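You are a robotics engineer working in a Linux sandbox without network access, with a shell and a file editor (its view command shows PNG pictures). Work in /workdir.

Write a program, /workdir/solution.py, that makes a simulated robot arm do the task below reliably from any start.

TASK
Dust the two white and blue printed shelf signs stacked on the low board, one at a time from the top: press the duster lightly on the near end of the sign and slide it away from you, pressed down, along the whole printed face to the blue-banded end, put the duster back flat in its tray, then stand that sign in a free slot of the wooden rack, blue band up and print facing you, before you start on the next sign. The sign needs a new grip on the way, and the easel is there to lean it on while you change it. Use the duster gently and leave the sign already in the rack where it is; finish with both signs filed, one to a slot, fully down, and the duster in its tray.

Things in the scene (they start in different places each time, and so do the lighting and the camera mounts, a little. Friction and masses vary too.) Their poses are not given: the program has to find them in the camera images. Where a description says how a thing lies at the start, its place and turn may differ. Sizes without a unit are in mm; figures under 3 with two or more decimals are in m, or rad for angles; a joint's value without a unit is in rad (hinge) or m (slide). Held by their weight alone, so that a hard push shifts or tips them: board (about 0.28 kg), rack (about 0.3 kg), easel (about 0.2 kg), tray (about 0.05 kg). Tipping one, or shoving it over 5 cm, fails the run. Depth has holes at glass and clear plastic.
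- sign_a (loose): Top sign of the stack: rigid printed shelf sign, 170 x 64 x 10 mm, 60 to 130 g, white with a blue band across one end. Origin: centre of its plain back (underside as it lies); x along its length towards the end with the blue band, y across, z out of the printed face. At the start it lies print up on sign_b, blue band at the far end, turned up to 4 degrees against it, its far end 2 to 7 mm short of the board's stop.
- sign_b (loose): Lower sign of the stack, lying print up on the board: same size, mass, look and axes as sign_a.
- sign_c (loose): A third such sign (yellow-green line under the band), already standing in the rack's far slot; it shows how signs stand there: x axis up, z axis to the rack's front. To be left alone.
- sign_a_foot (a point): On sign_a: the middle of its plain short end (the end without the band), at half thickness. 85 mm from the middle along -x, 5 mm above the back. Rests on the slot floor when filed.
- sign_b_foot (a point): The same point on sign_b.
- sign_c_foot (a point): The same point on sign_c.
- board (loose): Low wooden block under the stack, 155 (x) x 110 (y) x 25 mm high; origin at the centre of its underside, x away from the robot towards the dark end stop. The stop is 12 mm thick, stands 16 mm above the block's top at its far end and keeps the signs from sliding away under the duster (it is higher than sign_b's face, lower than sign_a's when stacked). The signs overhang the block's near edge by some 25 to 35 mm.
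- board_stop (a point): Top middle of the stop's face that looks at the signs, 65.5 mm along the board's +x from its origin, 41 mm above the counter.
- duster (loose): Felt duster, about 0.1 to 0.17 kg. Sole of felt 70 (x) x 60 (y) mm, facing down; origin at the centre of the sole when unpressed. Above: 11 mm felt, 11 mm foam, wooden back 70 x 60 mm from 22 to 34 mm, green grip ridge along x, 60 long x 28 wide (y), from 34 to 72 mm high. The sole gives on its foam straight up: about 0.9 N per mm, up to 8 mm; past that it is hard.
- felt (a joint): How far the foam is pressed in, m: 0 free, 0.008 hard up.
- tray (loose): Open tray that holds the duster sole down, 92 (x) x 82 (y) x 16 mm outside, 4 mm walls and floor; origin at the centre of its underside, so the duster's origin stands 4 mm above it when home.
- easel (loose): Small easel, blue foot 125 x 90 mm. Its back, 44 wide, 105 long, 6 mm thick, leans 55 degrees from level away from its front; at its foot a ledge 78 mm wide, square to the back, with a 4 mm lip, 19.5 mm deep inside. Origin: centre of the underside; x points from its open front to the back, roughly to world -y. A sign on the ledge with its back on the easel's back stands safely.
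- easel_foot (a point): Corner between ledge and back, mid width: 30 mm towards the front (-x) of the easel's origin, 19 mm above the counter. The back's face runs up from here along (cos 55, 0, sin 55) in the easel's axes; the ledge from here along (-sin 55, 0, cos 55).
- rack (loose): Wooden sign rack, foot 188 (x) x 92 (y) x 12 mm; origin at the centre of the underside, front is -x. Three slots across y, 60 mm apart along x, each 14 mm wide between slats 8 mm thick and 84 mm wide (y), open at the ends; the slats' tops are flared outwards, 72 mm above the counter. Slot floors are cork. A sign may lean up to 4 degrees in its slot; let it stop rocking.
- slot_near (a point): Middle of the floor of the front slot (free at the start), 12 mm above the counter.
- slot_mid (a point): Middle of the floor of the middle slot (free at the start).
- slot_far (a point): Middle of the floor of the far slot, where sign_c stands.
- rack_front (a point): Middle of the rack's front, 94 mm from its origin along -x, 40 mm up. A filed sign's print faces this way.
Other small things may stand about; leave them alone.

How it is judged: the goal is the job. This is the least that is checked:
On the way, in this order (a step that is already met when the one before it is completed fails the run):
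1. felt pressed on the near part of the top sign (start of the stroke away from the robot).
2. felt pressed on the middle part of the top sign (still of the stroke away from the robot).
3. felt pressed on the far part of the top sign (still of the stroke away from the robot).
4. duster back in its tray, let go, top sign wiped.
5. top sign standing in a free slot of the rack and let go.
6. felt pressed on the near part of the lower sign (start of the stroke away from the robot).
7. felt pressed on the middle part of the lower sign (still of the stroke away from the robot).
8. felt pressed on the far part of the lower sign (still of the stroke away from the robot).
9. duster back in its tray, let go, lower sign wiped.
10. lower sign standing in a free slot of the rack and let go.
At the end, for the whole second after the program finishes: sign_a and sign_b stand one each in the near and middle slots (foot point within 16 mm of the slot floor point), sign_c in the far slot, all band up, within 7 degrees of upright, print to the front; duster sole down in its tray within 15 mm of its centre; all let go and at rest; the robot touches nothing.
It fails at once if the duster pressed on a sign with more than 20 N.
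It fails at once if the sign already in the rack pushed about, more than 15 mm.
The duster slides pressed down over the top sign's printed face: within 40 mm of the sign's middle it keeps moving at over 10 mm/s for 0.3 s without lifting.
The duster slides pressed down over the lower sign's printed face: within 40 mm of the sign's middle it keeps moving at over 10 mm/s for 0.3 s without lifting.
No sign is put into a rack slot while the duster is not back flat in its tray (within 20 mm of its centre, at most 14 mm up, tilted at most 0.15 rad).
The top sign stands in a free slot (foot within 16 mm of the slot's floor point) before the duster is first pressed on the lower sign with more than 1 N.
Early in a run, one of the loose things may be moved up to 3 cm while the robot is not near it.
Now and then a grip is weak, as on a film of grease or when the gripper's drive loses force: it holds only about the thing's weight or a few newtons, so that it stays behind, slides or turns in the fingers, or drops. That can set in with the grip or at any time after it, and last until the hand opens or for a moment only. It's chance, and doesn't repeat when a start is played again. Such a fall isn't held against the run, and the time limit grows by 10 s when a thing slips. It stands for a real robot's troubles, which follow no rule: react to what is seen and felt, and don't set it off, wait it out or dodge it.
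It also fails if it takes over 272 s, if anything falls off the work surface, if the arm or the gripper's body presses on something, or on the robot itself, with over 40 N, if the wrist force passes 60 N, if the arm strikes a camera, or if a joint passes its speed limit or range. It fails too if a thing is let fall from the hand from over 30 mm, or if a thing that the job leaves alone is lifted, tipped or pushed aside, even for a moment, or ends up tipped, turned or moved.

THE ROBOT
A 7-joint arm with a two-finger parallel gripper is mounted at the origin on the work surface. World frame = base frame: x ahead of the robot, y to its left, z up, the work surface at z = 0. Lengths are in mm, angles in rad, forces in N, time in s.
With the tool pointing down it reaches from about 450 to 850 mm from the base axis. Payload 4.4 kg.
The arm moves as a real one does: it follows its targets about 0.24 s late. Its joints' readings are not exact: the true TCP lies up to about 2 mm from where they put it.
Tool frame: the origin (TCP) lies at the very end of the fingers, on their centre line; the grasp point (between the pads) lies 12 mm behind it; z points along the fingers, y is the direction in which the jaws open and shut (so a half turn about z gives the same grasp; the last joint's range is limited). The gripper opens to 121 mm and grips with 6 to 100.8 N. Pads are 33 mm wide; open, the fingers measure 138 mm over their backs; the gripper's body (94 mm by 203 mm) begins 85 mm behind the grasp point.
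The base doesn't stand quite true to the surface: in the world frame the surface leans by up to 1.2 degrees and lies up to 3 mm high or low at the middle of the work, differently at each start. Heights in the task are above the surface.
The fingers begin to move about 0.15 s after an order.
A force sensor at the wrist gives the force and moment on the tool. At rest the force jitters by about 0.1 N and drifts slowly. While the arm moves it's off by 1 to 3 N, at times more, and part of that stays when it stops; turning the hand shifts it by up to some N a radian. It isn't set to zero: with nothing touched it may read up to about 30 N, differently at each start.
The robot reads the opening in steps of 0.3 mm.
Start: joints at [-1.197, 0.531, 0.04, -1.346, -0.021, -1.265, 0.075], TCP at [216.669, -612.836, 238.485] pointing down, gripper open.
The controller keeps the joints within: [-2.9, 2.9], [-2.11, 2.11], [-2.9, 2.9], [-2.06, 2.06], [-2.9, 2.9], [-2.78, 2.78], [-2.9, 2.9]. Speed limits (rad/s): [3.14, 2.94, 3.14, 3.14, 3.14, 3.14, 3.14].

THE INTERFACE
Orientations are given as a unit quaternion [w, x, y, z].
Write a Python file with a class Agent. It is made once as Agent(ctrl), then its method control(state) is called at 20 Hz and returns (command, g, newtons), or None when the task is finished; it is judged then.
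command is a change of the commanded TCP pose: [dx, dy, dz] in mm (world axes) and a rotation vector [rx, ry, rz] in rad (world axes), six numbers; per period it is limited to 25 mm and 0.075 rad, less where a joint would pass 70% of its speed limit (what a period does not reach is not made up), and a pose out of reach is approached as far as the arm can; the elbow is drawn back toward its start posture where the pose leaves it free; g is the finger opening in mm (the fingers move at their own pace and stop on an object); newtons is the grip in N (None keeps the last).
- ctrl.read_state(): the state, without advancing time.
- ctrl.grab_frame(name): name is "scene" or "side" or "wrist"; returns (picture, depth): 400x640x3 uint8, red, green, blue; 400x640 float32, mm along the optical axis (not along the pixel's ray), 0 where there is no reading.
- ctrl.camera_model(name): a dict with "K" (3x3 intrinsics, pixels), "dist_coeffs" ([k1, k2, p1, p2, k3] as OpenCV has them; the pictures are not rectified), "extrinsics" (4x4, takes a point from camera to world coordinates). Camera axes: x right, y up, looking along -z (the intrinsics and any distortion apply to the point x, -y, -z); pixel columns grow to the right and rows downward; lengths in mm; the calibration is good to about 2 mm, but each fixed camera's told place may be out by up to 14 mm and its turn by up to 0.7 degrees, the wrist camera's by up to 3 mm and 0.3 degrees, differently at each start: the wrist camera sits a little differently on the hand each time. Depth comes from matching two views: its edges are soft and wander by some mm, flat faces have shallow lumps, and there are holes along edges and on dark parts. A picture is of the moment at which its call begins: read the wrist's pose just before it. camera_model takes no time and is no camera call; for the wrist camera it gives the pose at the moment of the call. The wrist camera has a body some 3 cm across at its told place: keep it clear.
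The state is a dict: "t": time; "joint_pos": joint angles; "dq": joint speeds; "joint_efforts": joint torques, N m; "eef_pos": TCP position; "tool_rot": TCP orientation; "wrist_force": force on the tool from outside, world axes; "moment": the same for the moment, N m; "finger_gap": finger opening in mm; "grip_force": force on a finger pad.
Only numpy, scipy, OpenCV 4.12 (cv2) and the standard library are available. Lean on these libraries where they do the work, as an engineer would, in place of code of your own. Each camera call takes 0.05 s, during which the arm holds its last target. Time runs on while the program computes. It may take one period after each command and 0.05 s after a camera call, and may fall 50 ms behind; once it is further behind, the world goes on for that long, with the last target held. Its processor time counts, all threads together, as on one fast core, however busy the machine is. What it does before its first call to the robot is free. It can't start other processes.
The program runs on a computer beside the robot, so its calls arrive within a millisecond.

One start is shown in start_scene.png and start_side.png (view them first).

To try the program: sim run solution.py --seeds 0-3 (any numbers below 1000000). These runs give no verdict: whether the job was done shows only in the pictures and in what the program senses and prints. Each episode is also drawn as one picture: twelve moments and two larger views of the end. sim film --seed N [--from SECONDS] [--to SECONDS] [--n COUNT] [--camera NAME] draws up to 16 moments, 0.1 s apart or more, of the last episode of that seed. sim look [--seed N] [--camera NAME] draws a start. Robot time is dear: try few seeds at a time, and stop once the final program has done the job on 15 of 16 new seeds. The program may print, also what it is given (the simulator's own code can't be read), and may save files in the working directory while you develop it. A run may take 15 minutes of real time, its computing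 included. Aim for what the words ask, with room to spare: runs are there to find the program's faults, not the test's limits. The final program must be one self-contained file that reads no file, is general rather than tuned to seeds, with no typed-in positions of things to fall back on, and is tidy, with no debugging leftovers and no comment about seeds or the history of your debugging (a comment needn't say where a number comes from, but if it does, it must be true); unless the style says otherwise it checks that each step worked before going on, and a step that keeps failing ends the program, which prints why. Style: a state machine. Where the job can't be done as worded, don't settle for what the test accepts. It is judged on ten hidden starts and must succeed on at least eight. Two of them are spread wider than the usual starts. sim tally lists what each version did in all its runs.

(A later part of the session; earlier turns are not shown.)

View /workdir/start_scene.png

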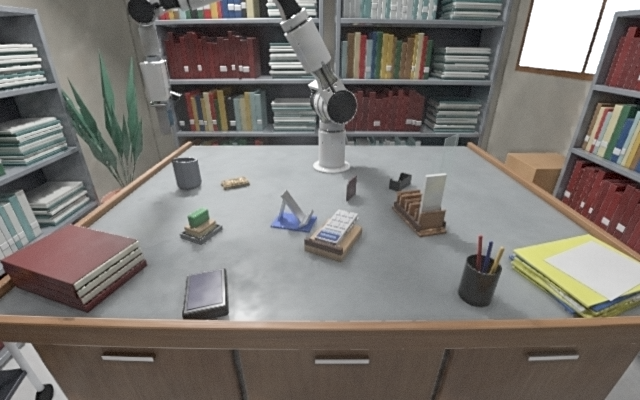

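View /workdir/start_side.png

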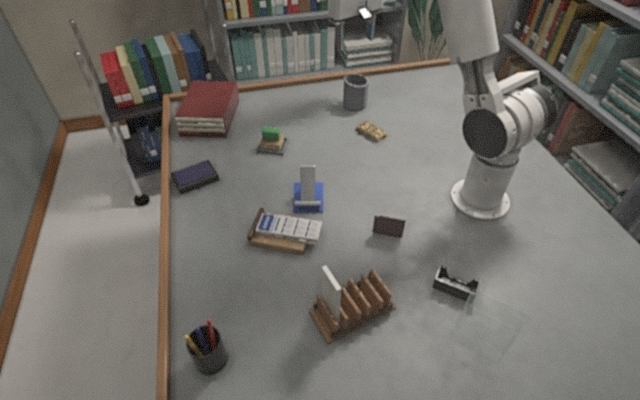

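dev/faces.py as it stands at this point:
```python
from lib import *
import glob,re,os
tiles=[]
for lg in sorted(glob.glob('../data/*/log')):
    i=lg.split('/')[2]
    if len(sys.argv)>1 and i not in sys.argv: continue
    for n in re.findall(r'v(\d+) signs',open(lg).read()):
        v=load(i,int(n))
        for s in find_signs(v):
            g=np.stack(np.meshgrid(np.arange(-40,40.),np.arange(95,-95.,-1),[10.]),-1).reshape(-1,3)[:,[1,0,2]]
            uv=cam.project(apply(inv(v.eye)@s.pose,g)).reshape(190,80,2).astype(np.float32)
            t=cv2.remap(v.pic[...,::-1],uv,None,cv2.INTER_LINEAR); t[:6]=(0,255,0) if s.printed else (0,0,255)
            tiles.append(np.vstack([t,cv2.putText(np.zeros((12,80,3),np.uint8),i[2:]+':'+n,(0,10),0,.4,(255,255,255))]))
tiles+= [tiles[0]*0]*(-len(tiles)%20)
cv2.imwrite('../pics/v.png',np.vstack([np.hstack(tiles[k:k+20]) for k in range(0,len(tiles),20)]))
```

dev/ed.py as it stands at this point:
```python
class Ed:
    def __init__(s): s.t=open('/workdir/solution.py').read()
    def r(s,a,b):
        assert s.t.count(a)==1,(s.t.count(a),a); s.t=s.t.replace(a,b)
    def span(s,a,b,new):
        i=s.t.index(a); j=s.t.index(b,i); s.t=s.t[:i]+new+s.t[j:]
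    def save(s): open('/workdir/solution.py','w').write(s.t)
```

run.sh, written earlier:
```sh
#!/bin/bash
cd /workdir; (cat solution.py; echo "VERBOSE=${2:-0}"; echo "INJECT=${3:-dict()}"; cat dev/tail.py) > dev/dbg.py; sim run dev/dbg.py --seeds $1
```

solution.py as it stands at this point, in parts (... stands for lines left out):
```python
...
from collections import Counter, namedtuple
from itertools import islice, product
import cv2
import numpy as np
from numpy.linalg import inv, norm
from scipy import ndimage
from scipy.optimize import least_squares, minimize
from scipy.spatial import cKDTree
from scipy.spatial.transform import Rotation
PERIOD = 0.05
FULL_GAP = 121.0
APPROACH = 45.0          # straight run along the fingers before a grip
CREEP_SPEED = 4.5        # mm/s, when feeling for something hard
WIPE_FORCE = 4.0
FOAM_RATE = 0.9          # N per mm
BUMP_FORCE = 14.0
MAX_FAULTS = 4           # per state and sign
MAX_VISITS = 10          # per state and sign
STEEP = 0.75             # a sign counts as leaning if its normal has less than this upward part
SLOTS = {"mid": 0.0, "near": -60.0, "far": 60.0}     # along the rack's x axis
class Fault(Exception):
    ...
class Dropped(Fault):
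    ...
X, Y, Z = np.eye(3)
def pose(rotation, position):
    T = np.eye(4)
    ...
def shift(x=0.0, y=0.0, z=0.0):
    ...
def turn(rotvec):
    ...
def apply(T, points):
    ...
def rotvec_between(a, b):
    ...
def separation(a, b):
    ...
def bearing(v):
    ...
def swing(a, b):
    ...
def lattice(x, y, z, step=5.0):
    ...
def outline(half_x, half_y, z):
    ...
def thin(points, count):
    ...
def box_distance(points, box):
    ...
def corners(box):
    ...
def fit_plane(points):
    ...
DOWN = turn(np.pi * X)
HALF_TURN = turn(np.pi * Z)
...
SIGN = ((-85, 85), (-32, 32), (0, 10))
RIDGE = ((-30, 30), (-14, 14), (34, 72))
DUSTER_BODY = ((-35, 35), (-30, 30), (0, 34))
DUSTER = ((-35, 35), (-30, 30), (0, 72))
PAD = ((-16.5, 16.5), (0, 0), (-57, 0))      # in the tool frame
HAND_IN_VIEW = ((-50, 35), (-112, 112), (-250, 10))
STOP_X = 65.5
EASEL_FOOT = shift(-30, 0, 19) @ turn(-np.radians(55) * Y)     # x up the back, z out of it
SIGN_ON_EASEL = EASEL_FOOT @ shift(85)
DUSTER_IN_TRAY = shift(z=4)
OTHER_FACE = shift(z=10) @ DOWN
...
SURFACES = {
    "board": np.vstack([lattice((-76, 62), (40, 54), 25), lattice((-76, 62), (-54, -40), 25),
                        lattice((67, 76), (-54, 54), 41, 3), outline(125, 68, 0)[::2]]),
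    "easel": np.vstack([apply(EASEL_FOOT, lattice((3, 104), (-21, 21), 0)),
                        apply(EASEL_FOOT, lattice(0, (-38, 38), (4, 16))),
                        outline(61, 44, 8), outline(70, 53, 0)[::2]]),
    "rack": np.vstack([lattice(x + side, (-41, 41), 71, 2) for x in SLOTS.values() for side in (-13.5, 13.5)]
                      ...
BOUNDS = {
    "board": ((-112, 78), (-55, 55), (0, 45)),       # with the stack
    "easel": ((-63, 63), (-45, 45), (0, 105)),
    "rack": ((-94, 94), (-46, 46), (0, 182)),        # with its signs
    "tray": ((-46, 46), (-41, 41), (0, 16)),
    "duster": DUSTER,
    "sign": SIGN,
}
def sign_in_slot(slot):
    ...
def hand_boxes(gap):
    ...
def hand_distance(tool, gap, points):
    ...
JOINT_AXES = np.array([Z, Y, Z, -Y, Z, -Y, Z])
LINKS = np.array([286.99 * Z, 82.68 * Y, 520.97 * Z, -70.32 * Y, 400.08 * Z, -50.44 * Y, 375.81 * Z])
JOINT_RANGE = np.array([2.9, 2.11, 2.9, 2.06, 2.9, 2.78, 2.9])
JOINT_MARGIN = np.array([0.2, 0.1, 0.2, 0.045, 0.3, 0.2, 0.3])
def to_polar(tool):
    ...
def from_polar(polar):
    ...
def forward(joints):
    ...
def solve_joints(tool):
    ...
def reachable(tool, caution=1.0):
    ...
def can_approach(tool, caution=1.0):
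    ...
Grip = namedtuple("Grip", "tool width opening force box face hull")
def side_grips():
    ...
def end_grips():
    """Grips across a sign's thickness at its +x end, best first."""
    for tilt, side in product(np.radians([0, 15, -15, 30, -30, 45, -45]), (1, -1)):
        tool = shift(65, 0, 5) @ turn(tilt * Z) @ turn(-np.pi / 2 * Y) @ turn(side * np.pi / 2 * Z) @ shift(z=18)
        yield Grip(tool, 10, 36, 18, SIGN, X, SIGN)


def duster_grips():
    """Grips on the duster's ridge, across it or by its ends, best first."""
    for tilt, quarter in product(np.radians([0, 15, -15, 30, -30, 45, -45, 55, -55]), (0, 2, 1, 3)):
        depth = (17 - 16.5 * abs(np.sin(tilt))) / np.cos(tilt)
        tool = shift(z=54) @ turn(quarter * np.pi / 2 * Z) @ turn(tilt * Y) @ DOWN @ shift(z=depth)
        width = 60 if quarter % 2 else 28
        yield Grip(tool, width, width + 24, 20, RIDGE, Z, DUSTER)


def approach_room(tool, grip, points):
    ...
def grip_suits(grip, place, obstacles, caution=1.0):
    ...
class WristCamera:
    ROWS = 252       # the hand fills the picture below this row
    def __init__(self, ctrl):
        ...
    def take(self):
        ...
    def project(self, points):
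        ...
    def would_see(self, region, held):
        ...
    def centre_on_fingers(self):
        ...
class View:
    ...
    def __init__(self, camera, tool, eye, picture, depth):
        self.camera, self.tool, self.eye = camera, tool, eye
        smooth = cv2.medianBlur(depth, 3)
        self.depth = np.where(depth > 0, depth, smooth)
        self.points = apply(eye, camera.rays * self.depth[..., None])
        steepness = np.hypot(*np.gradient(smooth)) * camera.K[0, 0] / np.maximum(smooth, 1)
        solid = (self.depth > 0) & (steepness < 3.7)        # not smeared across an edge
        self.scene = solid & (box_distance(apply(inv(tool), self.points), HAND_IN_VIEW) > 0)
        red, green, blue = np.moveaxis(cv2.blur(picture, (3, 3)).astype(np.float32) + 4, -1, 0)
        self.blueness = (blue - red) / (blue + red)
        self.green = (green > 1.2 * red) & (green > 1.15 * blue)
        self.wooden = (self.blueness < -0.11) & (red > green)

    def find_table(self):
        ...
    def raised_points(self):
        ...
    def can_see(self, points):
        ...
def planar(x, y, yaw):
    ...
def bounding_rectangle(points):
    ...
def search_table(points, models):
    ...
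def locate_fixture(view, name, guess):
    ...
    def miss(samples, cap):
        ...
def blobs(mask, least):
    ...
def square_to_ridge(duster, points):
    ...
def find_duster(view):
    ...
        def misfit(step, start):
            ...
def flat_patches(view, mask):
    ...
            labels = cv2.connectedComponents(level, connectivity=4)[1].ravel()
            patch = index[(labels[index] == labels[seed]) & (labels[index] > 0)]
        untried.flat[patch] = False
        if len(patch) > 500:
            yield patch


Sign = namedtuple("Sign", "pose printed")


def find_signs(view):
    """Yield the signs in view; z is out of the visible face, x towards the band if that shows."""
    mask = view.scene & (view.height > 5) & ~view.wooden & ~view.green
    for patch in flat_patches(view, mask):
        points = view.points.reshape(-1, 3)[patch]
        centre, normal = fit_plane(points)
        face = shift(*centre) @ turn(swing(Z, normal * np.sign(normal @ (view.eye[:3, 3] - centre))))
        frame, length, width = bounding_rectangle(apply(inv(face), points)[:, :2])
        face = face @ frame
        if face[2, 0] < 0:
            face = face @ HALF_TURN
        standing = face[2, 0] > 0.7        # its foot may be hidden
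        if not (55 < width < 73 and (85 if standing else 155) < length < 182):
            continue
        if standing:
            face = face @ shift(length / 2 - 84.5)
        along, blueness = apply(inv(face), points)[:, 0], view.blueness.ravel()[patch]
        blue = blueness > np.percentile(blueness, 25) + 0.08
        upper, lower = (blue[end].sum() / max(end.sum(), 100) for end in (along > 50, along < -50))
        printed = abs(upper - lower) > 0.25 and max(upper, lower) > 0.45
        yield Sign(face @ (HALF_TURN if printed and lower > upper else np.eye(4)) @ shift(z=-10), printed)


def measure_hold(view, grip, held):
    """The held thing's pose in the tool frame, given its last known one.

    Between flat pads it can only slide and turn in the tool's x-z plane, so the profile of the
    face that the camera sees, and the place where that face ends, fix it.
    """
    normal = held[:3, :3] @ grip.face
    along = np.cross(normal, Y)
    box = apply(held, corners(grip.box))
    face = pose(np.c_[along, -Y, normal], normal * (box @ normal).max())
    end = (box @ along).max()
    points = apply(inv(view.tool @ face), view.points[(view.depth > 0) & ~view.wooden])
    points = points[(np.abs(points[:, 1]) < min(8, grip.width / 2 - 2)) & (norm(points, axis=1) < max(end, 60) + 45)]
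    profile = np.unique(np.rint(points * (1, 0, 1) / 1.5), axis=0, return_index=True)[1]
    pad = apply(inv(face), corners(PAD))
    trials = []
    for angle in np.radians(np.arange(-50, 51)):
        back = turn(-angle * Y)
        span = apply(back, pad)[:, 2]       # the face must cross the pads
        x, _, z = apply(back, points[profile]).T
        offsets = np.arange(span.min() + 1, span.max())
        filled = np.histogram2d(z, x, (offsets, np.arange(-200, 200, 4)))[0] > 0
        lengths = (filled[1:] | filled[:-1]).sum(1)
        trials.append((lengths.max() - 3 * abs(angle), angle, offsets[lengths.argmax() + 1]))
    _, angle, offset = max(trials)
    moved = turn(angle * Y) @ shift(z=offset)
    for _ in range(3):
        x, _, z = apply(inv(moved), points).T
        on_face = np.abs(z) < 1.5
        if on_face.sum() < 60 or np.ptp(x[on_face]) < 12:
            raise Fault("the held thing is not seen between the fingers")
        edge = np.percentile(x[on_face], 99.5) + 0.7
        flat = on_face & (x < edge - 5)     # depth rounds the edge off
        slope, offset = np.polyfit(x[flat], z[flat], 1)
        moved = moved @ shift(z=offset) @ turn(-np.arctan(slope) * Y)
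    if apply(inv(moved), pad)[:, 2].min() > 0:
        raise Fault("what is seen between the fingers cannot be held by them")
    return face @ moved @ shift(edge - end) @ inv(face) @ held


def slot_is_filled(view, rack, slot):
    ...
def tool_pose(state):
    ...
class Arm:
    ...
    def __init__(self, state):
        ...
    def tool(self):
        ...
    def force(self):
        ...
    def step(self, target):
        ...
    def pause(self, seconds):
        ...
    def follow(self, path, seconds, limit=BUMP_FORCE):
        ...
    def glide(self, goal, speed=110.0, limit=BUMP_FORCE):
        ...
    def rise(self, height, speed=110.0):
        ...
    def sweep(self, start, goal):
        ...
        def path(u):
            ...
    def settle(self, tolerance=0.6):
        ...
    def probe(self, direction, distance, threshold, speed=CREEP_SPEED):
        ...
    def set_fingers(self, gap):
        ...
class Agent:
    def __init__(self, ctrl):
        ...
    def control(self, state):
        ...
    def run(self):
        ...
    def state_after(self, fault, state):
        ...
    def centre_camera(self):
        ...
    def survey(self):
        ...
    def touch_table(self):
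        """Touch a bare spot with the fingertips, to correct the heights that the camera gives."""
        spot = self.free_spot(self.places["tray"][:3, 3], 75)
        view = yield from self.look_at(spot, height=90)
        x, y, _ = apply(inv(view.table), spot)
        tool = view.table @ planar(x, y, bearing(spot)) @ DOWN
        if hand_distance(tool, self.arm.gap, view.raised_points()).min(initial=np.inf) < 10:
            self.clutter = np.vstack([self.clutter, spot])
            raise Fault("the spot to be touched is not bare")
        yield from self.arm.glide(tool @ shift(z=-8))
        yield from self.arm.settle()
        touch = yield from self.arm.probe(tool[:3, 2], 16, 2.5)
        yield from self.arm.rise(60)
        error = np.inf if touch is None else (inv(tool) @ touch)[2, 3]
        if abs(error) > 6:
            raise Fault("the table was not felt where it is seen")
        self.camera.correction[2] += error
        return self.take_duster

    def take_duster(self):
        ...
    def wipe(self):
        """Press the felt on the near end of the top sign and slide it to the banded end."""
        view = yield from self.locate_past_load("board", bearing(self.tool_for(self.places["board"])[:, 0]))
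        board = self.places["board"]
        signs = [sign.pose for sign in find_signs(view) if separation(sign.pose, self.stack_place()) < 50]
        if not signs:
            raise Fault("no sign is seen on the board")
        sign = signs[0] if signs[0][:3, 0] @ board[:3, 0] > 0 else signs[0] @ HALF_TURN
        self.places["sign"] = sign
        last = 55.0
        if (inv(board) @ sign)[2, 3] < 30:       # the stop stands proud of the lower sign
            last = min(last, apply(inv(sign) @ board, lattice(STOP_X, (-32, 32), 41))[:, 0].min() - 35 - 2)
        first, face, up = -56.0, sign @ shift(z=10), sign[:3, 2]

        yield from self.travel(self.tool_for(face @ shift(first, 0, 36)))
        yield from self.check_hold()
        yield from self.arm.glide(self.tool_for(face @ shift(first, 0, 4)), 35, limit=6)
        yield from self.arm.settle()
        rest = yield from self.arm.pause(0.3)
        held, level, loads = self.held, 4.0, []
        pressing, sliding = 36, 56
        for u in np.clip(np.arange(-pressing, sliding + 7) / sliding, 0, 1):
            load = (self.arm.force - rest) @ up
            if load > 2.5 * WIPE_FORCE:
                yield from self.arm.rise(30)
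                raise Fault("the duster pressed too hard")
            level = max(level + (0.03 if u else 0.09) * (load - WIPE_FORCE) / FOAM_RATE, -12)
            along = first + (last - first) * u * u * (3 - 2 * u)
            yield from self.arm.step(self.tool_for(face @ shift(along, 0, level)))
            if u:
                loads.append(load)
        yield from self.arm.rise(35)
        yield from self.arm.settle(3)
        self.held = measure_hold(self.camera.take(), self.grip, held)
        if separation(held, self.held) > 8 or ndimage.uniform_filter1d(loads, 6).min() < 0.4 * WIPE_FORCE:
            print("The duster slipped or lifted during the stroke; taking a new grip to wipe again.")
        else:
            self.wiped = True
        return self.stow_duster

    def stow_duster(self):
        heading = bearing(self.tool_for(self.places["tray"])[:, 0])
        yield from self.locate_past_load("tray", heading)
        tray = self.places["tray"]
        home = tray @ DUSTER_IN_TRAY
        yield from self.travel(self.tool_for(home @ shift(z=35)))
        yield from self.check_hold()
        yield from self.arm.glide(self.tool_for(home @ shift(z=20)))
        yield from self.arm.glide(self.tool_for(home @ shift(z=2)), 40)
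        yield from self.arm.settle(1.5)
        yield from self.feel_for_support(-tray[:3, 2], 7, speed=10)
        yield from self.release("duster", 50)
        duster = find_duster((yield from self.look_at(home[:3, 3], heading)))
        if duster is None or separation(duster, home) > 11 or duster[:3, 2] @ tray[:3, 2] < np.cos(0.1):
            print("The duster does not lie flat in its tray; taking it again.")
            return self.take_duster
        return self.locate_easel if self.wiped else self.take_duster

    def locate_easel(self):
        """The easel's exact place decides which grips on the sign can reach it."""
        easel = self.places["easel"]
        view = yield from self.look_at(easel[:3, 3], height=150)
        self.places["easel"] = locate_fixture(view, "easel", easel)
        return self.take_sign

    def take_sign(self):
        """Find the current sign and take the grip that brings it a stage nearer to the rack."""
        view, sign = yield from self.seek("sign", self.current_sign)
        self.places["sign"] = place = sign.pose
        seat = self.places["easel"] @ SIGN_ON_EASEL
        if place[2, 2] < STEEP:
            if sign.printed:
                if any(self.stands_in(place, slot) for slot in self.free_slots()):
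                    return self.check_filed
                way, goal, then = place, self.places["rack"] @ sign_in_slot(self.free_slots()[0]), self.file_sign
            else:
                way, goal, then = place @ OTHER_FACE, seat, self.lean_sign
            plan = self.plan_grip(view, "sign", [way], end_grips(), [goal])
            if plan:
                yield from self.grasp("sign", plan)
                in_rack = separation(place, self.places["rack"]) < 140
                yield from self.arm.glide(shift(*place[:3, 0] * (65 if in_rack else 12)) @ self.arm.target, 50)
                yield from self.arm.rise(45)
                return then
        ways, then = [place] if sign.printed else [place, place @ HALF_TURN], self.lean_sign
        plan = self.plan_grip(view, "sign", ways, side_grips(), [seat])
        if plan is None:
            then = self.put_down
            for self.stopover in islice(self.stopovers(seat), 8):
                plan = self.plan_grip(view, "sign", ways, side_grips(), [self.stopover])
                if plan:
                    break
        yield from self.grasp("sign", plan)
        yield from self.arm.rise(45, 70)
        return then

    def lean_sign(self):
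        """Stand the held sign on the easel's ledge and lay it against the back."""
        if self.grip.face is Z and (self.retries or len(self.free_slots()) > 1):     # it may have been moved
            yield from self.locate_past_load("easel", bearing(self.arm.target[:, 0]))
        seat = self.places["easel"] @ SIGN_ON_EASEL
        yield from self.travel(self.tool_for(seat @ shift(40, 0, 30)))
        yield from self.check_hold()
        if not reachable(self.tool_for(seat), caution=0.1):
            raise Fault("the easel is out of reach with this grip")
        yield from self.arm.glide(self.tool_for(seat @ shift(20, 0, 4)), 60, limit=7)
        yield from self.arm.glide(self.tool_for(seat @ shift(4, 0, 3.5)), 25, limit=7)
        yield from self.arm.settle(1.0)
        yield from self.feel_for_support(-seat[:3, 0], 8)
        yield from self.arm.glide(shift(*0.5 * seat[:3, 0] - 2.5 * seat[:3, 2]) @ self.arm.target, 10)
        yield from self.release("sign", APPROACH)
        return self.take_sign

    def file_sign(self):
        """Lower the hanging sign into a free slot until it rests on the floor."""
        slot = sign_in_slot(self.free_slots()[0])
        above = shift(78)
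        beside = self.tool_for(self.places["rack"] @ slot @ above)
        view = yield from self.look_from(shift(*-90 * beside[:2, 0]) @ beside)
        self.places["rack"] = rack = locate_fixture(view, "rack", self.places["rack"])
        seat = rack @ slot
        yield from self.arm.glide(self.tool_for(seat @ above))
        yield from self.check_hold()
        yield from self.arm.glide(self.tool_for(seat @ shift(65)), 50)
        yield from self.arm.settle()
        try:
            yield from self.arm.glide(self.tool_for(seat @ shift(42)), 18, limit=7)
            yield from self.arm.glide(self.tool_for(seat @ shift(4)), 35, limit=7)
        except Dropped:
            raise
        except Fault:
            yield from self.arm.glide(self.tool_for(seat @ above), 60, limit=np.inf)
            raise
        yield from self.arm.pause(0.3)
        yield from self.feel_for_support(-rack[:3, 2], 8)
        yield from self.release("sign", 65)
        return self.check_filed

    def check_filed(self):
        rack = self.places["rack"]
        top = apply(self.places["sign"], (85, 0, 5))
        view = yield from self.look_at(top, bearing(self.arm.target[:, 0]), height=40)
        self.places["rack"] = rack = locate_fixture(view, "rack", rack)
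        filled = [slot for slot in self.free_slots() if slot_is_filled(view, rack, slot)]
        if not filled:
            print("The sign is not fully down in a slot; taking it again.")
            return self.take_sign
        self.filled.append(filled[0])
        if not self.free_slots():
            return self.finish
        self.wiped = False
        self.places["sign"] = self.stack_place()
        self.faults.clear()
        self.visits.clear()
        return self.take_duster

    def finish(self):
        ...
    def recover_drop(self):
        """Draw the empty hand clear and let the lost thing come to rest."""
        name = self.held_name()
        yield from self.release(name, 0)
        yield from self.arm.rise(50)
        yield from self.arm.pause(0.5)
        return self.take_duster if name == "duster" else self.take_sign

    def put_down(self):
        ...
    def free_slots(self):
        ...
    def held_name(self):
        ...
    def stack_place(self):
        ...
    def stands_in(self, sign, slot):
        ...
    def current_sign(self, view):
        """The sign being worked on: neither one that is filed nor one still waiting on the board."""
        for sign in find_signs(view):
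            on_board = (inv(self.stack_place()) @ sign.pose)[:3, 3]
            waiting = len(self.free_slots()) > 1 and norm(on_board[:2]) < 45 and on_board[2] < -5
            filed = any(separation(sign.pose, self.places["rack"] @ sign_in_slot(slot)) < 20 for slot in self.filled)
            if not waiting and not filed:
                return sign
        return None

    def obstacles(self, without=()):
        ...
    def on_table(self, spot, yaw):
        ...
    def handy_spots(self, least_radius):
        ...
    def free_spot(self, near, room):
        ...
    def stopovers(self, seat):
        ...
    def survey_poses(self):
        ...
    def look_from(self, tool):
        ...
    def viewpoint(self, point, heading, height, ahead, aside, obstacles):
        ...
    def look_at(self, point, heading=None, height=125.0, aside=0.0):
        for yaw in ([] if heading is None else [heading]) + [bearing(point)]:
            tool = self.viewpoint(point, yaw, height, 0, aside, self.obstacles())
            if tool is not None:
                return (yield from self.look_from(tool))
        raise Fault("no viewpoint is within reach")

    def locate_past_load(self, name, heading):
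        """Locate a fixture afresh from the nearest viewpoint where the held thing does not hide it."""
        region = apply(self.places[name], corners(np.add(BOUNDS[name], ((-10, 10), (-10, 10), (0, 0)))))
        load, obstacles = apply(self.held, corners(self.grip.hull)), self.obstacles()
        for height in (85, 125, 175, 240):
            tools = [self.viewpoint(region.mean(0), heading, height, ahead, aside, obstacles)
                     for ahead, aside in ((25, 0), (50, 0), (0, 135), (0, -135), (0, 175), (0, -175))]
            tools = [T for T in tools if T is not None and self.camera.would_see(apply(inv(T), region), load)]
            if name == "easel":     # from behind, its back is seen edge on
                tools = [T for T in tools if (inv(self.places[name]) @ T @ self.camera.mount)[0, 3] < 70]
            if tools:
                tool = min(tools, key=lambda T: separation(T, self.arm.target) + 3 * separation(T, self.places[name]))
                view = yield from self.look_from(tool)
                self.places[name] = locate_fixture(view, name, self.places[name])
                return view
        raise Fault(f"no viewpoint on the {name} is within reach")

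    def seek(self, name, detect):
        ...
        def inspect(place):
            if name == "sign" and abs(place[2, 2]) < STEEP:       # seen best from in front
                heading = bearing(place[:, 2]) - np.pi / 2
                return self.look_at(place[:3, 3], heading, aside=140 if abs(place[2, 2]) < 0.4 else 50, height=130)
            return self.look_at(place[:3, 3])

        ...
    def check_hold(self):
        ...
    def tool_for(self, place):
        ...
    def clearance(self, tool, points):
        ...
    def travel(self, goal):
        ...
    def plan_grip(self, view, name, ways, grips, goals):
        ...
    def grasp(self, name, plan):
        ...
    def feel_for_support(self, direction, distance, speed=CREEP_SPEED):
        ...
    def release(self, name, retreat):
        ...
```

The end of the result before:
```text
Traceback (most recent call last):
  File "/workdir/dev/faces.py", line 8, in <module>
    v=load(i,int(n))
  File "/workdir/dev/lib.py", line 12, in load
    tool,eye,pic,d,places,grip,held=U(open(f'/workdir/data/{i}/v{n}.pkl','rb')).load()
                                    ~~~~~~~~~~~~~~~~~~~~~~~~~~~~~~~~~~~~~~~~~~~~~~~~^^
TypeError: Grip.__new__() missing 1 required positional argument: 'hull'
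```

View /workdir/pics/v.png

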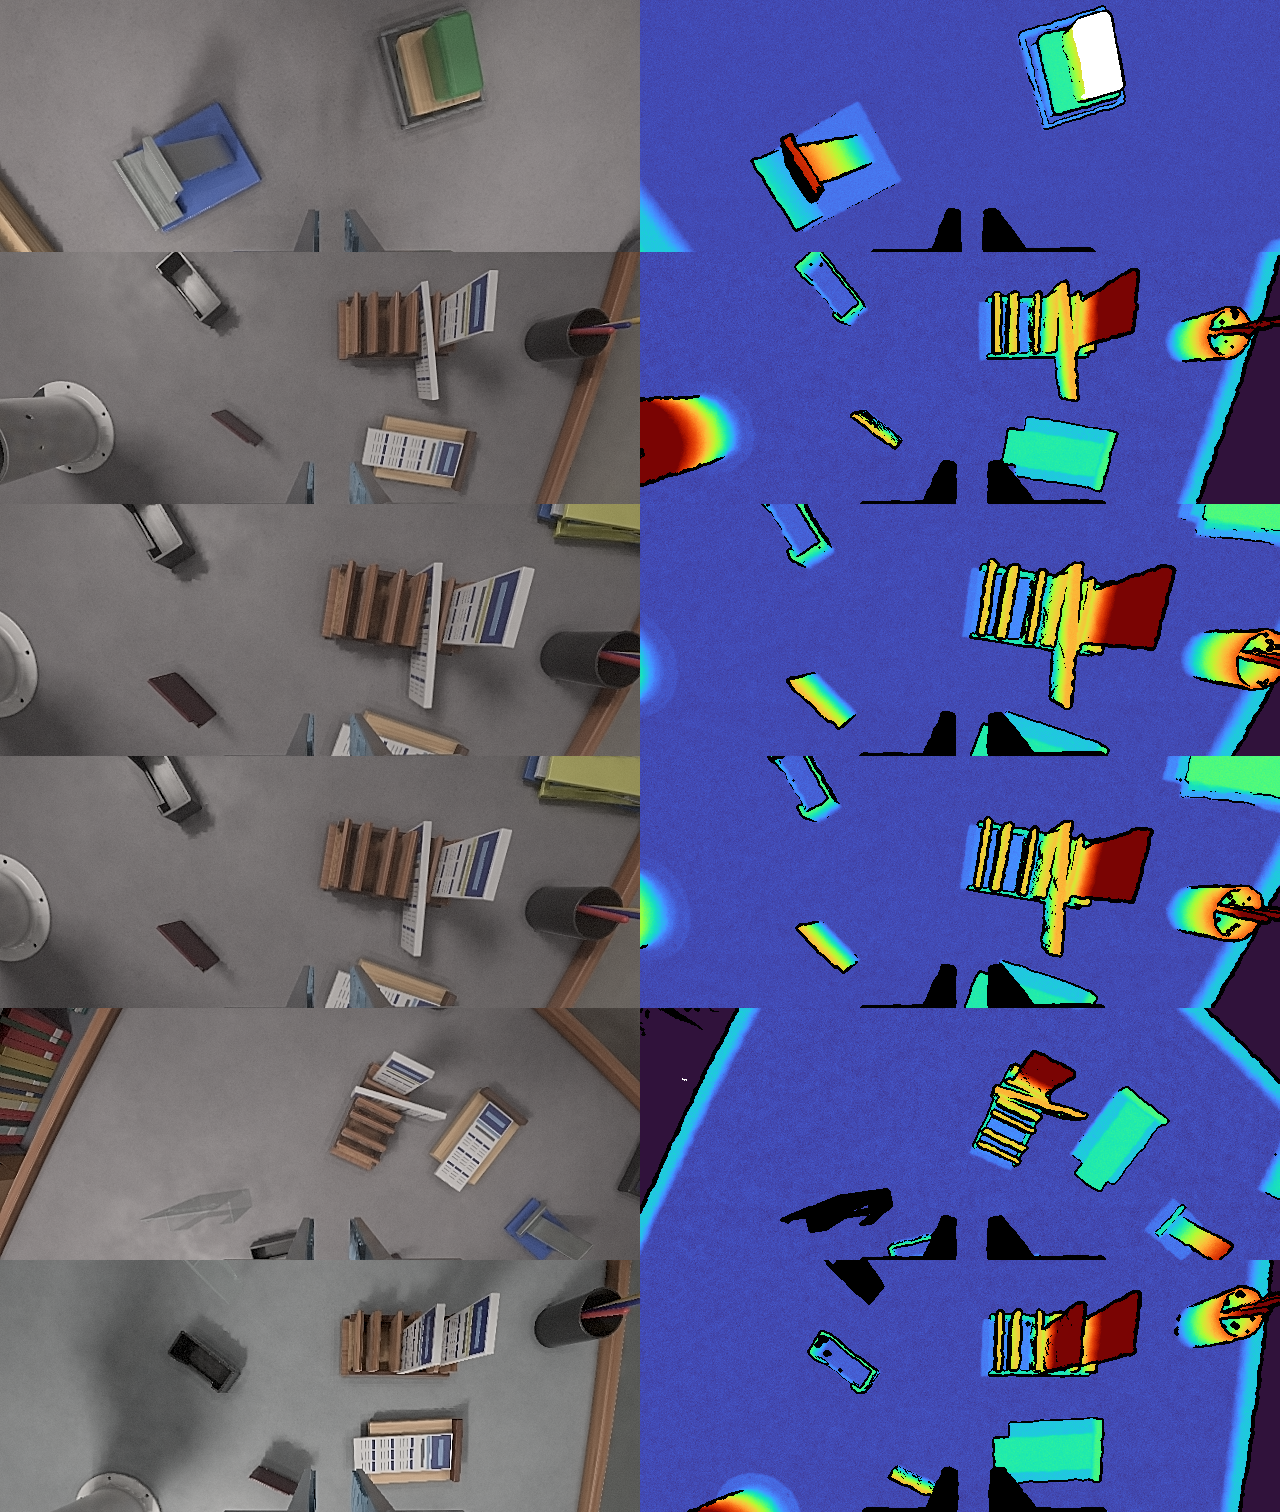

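```bash
cd /workdir/dev; rm -r ../data/1336478 ../data/1338731/v3[0-9].pkl; python3 faces.py
```

View /workdir/pics/v.png

```text
Traceback (most recent call last):
  File "/workdir/dev/faces.py", line 8, in <module>
    v=load(i,int(n))
  File "/workdir/dev/lib.py", line 12, in load
    tool,eye,pic,d,places,grip,held=U(open(f'/workdir/data/{i}/v{n}.pkl','rb')).load()
                                      ~~~~^^^^^^^^^^^^^^^^^^^^^^^^^^^^^^^^^^^^
FileNotFoundError: [Errno 2] No such file or directory: '/workdir/data/1338731/v30.pkl'
```

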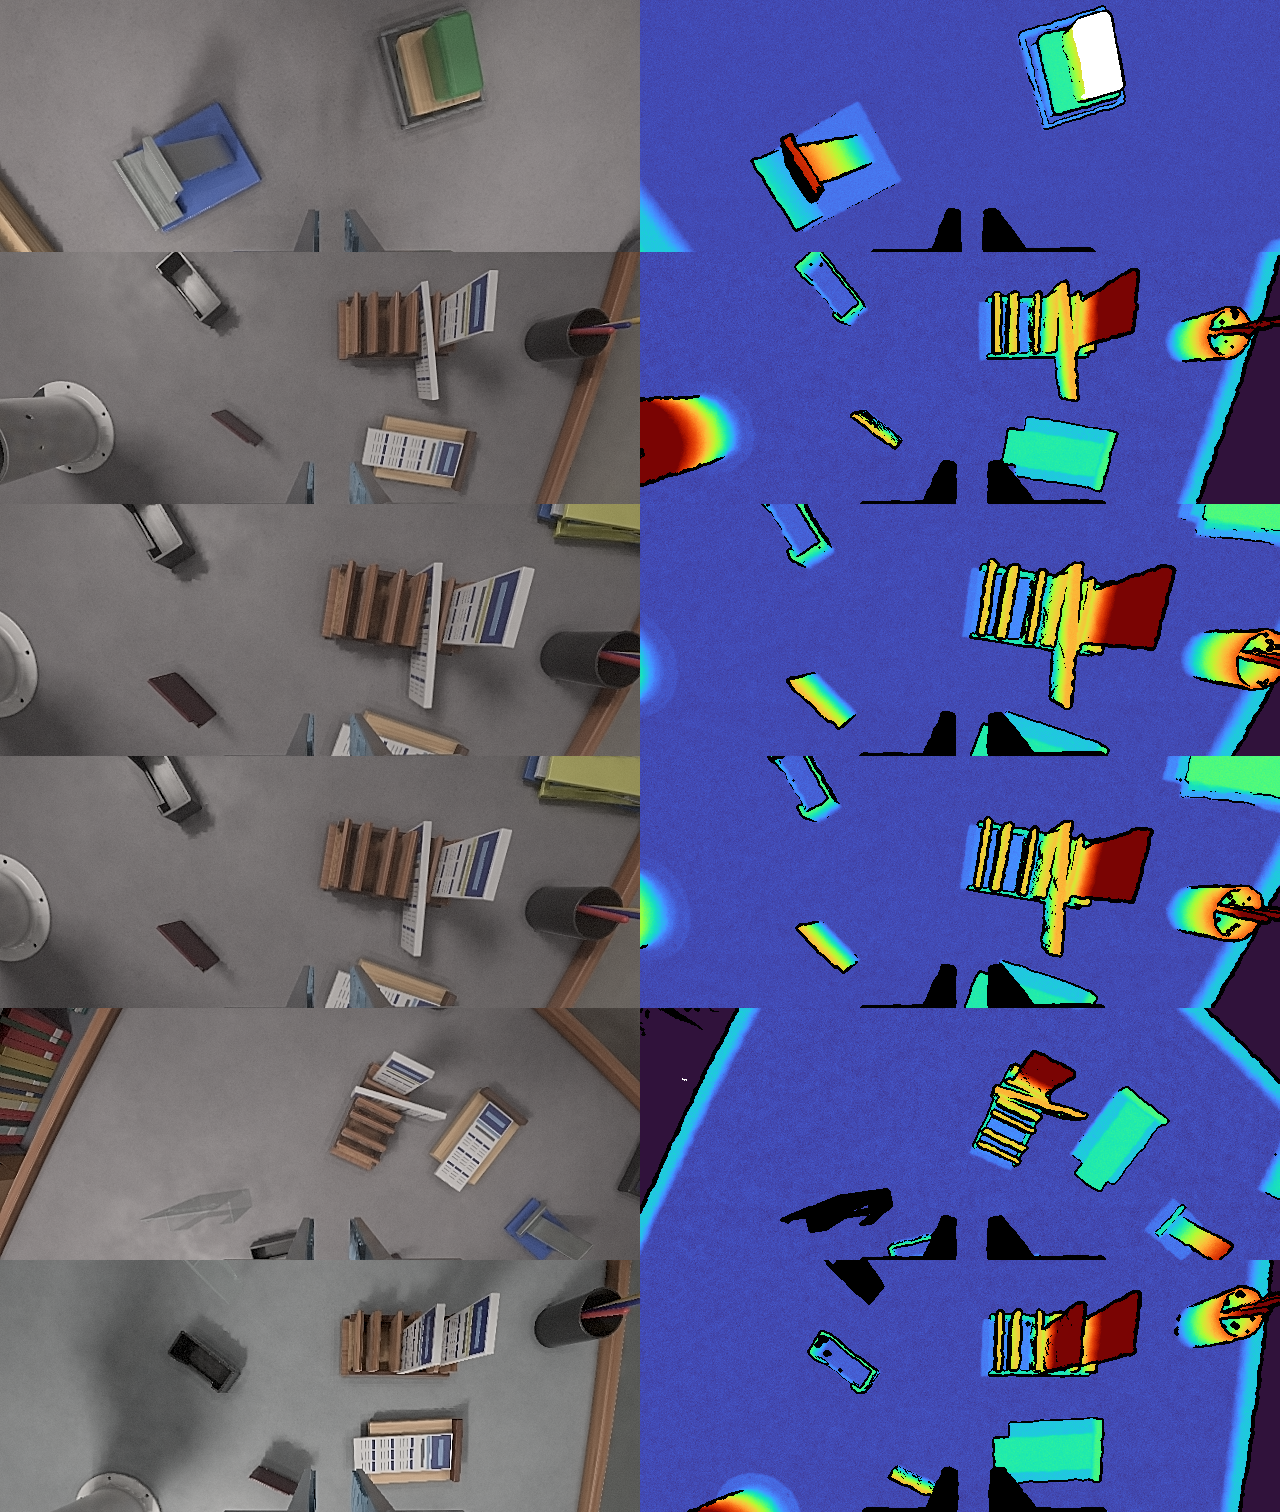

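```bash
cd /workdir/dev; sed -i 's/^        v=load(i,int(n))/        try: v=load(i,int(n))\n        except Exception: continue/' faces.py; rm ../pics/v.png; python3 faces.py
```

View /workdir/pics/v.png

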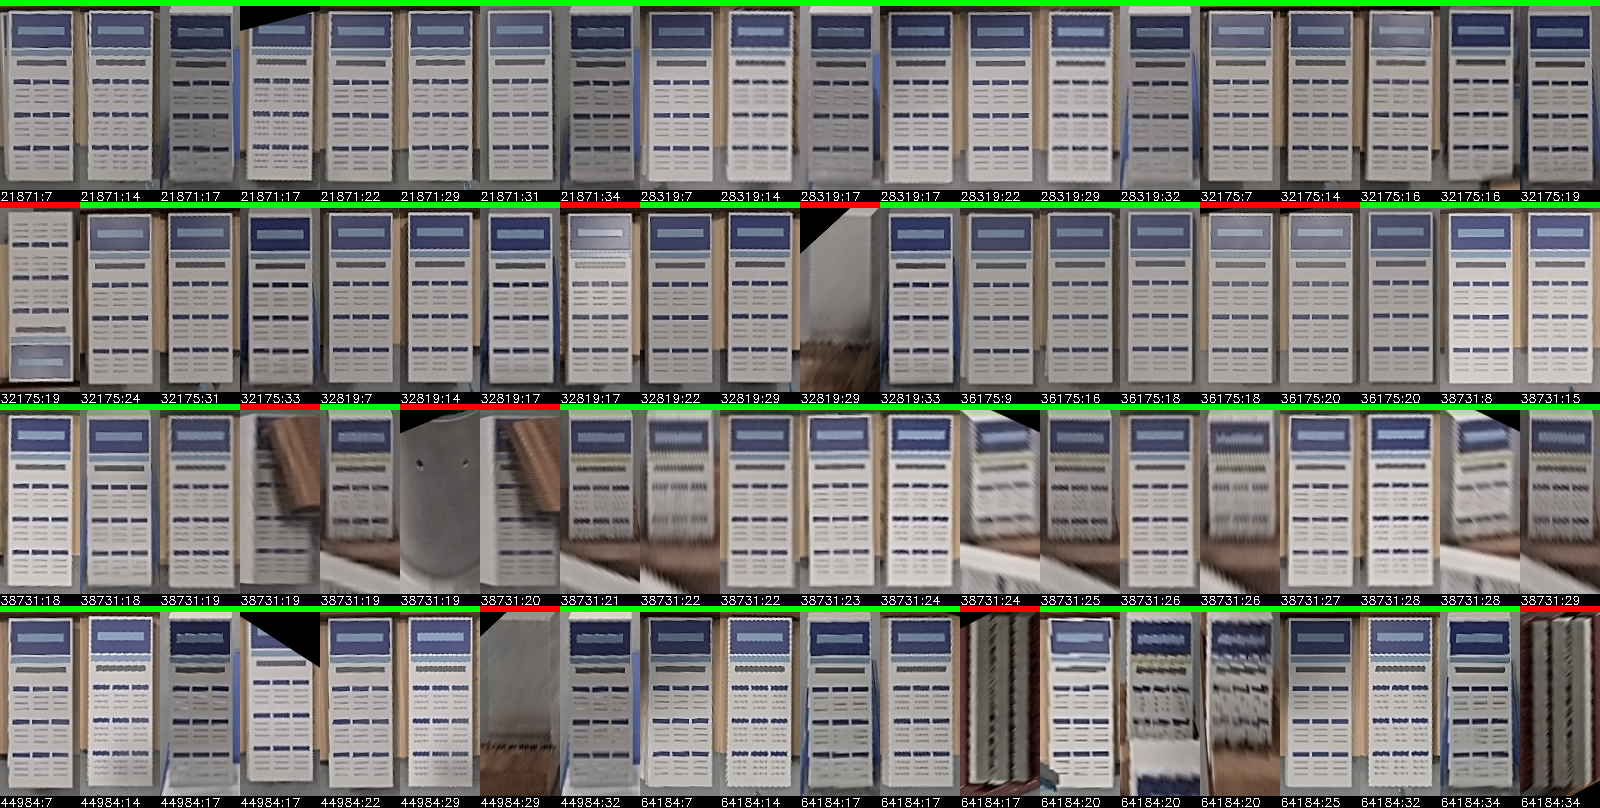

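```bash
cd /workdir/dev; python3 - <<'E'
from ed import Ed
e=Ed()
e.span("        along, blueness = apply(inv(face), points)","def measure_hold",'''        printed, band_first = read_face(view, patch, apply(inv(face), points))
        yield Sign(face @ (HALF_TURN if printed and band_first else np.eye(4)) @ shift(z=-10), printed)


''')
e.r('''Sign = namedtuple(''','''def read_face(view, patch, local):
    """Whether a sign's face is printed (striped along its length), and whether its band is at -x."""
    inner = (np.abs(local[:, 0]) < 80) & (np.abs(local[:, 1]) < 25)
    along, red, blueness = local[inner, 0], view.red.flat[patch[inner]], view.blueness.flat[patch[inner]]
    rows = ((along + 80) / 2).astype(int)
    profile = ndimage.mean(np.log(red), rows, np.unique(rows))
    stripes = np.std(profile - ndimage.gaussian_filter1d(profile, 3))

    def tint(zone):
        """How much bluer than the whitest part; a hidden end ranks between a plain and a banded one."""
        return np.median(blueness[zone]) - np.percentile(blueness, 20) if zone.sum() > 40 else 0.05

    return stripes > 0.025, tint(along < -52) > tint(along > 52)


Sign = namedtuple(''')
e.r("        self.blueness = (blue","        self.red, self.blueness = red, (blue")
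e.r("""            if not waiting and not filed:
""","""            face = apply(sign.pose, lattice((-70, 70), (-20, 20), 10, 10))
            clutter = np.median(cKDTree(self.clutter).query(face)[0]) < 12
            if 280 < norm(sign.pose[:2, 3]) < 900 and not (waiting or filed or clutter):
""")
e.r('neither one that is filed nor one still waiting on the board.','not one that is filed, one still waiting on the board, or a look-alike.')
e.span("    for tilt, side in product(np.radians([0, 15","def duster_grips",'''    for opening, tilt, side in product((36, 22), np.radians([0, 15, -15, 30, -30, 45, -45, 60, -60]), (1, -1)):
        tool = shift(65, 0, 5) @ turn(tilt * Z) @ turn(-np.pi / 2 * Y) @ turn(side * np.pi / 2 * Z) @ shift(z=18)
        yield Grip(tool, 10, opening, 18, SIGN, X, SIGN)


''')
e.span("        if place[2, 2] < STEEP:\n","        ways, then = [place] if",'''        if place[2, 2] < STEEP:
            if sign.printed and any(self.stands_in(place, slot) for slot in self.free_slots()):
                return self.check_filed
            front = place if sign.printed else place @ OTHER_FACE
            options = []
            if sign.printed:
                options.append(([front], self.places["rack"] @ sign_in_slot(self.free_slots()[0]), self.file_sign))
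            if not sign.printed or place[2, 2] < 0.4:
                options.append(([front, front @ HALF_TURN], seat, self.lean_sign))
            for ways, goal, then in options:
                plan = self.plan_grip(view, "sign", ways, end_grips(), [goal])
                if plan:
                    yield from self.grasp("sign", plan)
                    uphill = Z - place[2, 2] * place[:3, 2]      # slide it clear of the lip or the slats
                    draw = 75 if separation(place, self.places["rack"]) < 140 else 12
                    yield from self.arm.glide(shift(*draw * uphill / norm(uphill)) @ self.arm.target, 50)
                    yield from self.arm.rise(45)
                    return then
''')
e.r("""        if self.grip.face is Z and (self.retries or len(self.free_slots()) > 1):     # it may have been moved
            yield from self.locate_past_load("easel", bearing(self.arm.target[:, 0]))
""","""        if self.faults or len(self.free_slots()) > 1:       # early on or after a mishap it may have moved
            tool = self.viewpoint_past_load("easel", bearing(self.tool_for(self.places["easel"] @ SIGN_ON_EASEL)[:, 0]))
            if tool is not None:
                self.relocate((yield from self.look_from(tool)), "easel")
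""")
e.r('''    def locate_past_load(self, name, heading):
        """Locate a fixture afresh from the nearest viewpoint where the held thing does not hide it."""''','''    def viewpoint_past_load(self, name, heading):
        """The nearest viewpoint on a fixture from which the held thing does not hide it, or None."""''')
e.span("                tool = min(tools, key","    def seek(",'''                return min(tools, key=lambda T: separation(T, self.arm.target) + 3 * separation(T, self.places[name]))
        return None

    def relocate(self, view, name):
        self.places[name] = locate_fixture(view, name, self.places[name])
        return self.places[name]

    def look_past_duster(self, name):
        tool = self.viewpoint_past_load(name, bearing(self.tool_for(self.places[name])[:, 0]))
        if tool is None:
            raise Fault(f"no viewpoint on the {name} is within reach")
        return (yield from self.look_from(tool))

''')
e.span('        view = yield from self.locate_past_load("board"',"        signs = [",'''        view = yield from self.look_past_duster("board")
        board = self.relocate(view, "board")
''')
e.span('        heading = bearing(self.tool_for(self.places["tray"])',"        home = tray",'''        tray = self.relocate((yield from self.look_past_duster("tray")), "tray")
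''')
e.r("self.look_at(home[:3, 3], heading)","self.look_at(home[:3, 3], bearing(self.arm.target[:, 0]))")
e.span('''        easel = self.places["easel"]
        view = yield from self.look_at(easel''',"        return self.take_sign",'''        self.relocate((yield from self.look_at(self.places["easel"][:3, 3], height=150)), "easel")
''')
e.r('self.places["rack"] = rack = locate_fixture(view, "rack", self.places["rack"])','rack = self.relocate(view, "rack")')
e.r('self.places["rack"] = rack = locate_fixture(view, "rack", rack)','rack = self.relocate(view, "rack")')
e.r('''        rack = self.places["rack"]
        top =''','''        top =''')
e.r('[:3, 3], 75)','[:3, 3], 115)')
e.r("                return self.look_at(place[:3, 3], heading, aside=140 if abs(place[2, 2]) < 0.4 else 50, height=130)","""                aside = (170 if abs(place[2, 2]) < 0.4 else 50) + 25 * self.retries
                return self.look_at(place[:3, 3], heading, aside=aside)""")
e.r("""        yield from self.release(name, 0)
""","""        yield from self.release(name, 0)
        self.places[name] = self.on_table(self.places[name][:3, 3], 0) @ shift(z=30)
""")
e.r('''        yield from self.arm.rise(50)
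        yield from self.arm.pause(0.5)''','''        yield from self.arm.rise(max(200 - self.arm.target[2, 3], 20))
        yield from self.arm.pause(0.5)''')
e.save()
E
sed 's/    return stripes > 0.025/    print("%.3f/%.2f/%.2f"%(stripes,tint(along<-52),tint(along>52)),end=" "); return stripes > 0.025/' ../solution.py > /tmp/solution.py; sed "s#'/workdir')#'/tmp')#" lib.py > /tmp/lib.py; cp faces.py /tmp/; python3 /tmp/faces.py; echo
cd ..; dev/run.sh 1,8,14,21 0 "{'1338731':('file_sign',1.7),'1364184':('file_sign',2.6),'1336175':('stow_duster',1.6),'1332175':('file_sign',2.3)}"
```

```text

seed 1: ran (171.71 s, 4.31 s of it while the program computed)
  peaks (forces smoothed over 0.04 s; joint_speed as a share of its limit): {'wrist_N': 16.77, 'joint_speed': 0.46}
  printed:
    id 1338731
    INJECT 63.95
    64.7 s, file_sign: it slipped out of the fingers
    81.0 s, file_sign: the rack is hidden
    Both signs are dusted and filed, and the duster is in its tray.
    survey@0 touch_table@5 take_duster@14 wipe@19 stow_duster@31 locate_easel@39 take_sign@41 lean_sign@47 take_sign@55 file_sign@62 recover_drop@65 take_sign@66 file_sign@79 lean_sign@81 take_sign@92 file_sign@98 check_filed@108 take_duster@109 wipe@116 stow_duster@128 locate_easel@136 take_sign@138 lean_sign@144 take_sign@151 file_sign@158 check_filed@169 finish@169
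    corr [ 0.   1.7 -0.2]
seed 8: ran (98.83 s, 2.43 s of it while the program computed)
  peaks (forces smoothed over 0.04 s; joint_speed as a share of its limit): {'wrist_N': 18.34, 'joint_speed': 0.4}
  printed:
    id 1364184
    INJECT 64.1333
    64.4 s, file_sign: what is seen between the fingers cannot be held by them
    64.5 s, file_sign: the held thing is not seen between the fingers
    64.9 s, lean_sign: it slipped out of the fingers
    72.6 s, take_sign: the sign is not in sight
    79.0 s, take_sign: the sign is not in sight
    85.2 s, take_sign: the sign is not in sight
    91.4 s, take_sign: the sign is not in sight
    97.5 s, take_sign: the sign is not in sight
    Giving up: take_sign keeps failing (the sign is not in sight).
    survey@0 touch_table@5 take_duster@14 wipe@20 stow_duster@29 locate_easel@36 take_sign@37 lean_sign@44 take_sign@53 file_sign@61 file_sign@64 lean_sign@64 recover_drop@65 take_sign@66 take_sign@73 take_sign@79 take_sign@85 take_sign@91
    corr [0.  0.6 1.7]
seed 14: ran (143.54 s, 4.19 s of it while the program computed)
  peaks (forces smoothed over 0.04 s; joint_speed as a share of its limit): {'wrist_N': 13.41, 'joint_speed': 0.39}
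  printed:
    id 1336175
    INJECT 31.8167
    32.5 s, stow_duster: it slipped out of the fingers
    Both signs are dusted and filed, and the duster is in its tray.
    survey@0 touch_table@5 take_duster@15 wipe@20 stow_duster@30 recover_drop@33 take_duster@35 stow_duster@40 locate_easel@46 take_sign@48 lean_sign@55 take_sign@65 file_sign@72 check_filed@82 take_duster@83 wipe@89 stow_duster@100 locate_easel@107 take_sign@108 lean_sign@116 take_sign@123 file_sign@130 check_filed@140 finish@141
    corr [ 0.  -1.   0.1]
seed 21: ran (185.82 s, 3.77 s of it while the program computed)
  peaks (forces smoothed over 0.04 s; joint_speed as a share of its limit): {'wrist_N': 13.93, 'joint_speed': 0.46}
  printed:
    id 1332175
    INJECT 71.1333
    71.8 s, file_sign: it slipped out of the fingers
    Both signs are dusted and filed, and the duster is in its tray.
    survey@0 touch_table@5 take_duster@15 wipe@21 stow_duster@33 locate_easel@42 take_sign@43 lean_sign@52 take_sign@60 file_sign@69 recover_drop@72 take_sign@73 lean_sign@84 take_sign@96 file_sign@103 check_filed@116 take_duster@116 wipe@125 stow_duster@136 locate_easel@144 take_sign@146 lean_sign@155 take_sign@162 file_sign@170 check_filed@183 finish@183
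    corr [ 0.  -0.7  0.9]
seed 1 drawn, picture: /workdir/pics/film_23_1.png
seed 8 drawn, picture: /workdir/pics/film_23_8.png
seed 14 drawn, picture: /workdir/pics/film_23_14.png
seed 21 drawn, picture: /workdir/pics/film_23_21.png
4 run
sed: -e expression #1, char 46: unknown option to 's'
Traceback (most recent call last):
  File "/tmp/faces.py", line 1, in <module>
    from lib import *
  File "/tmp/lib.py", line 3, in <module>
    np.set_printoptions(precision=2,suppress=True,linewidth=200)
    ^^
NameError: name 'np' is not defined
```

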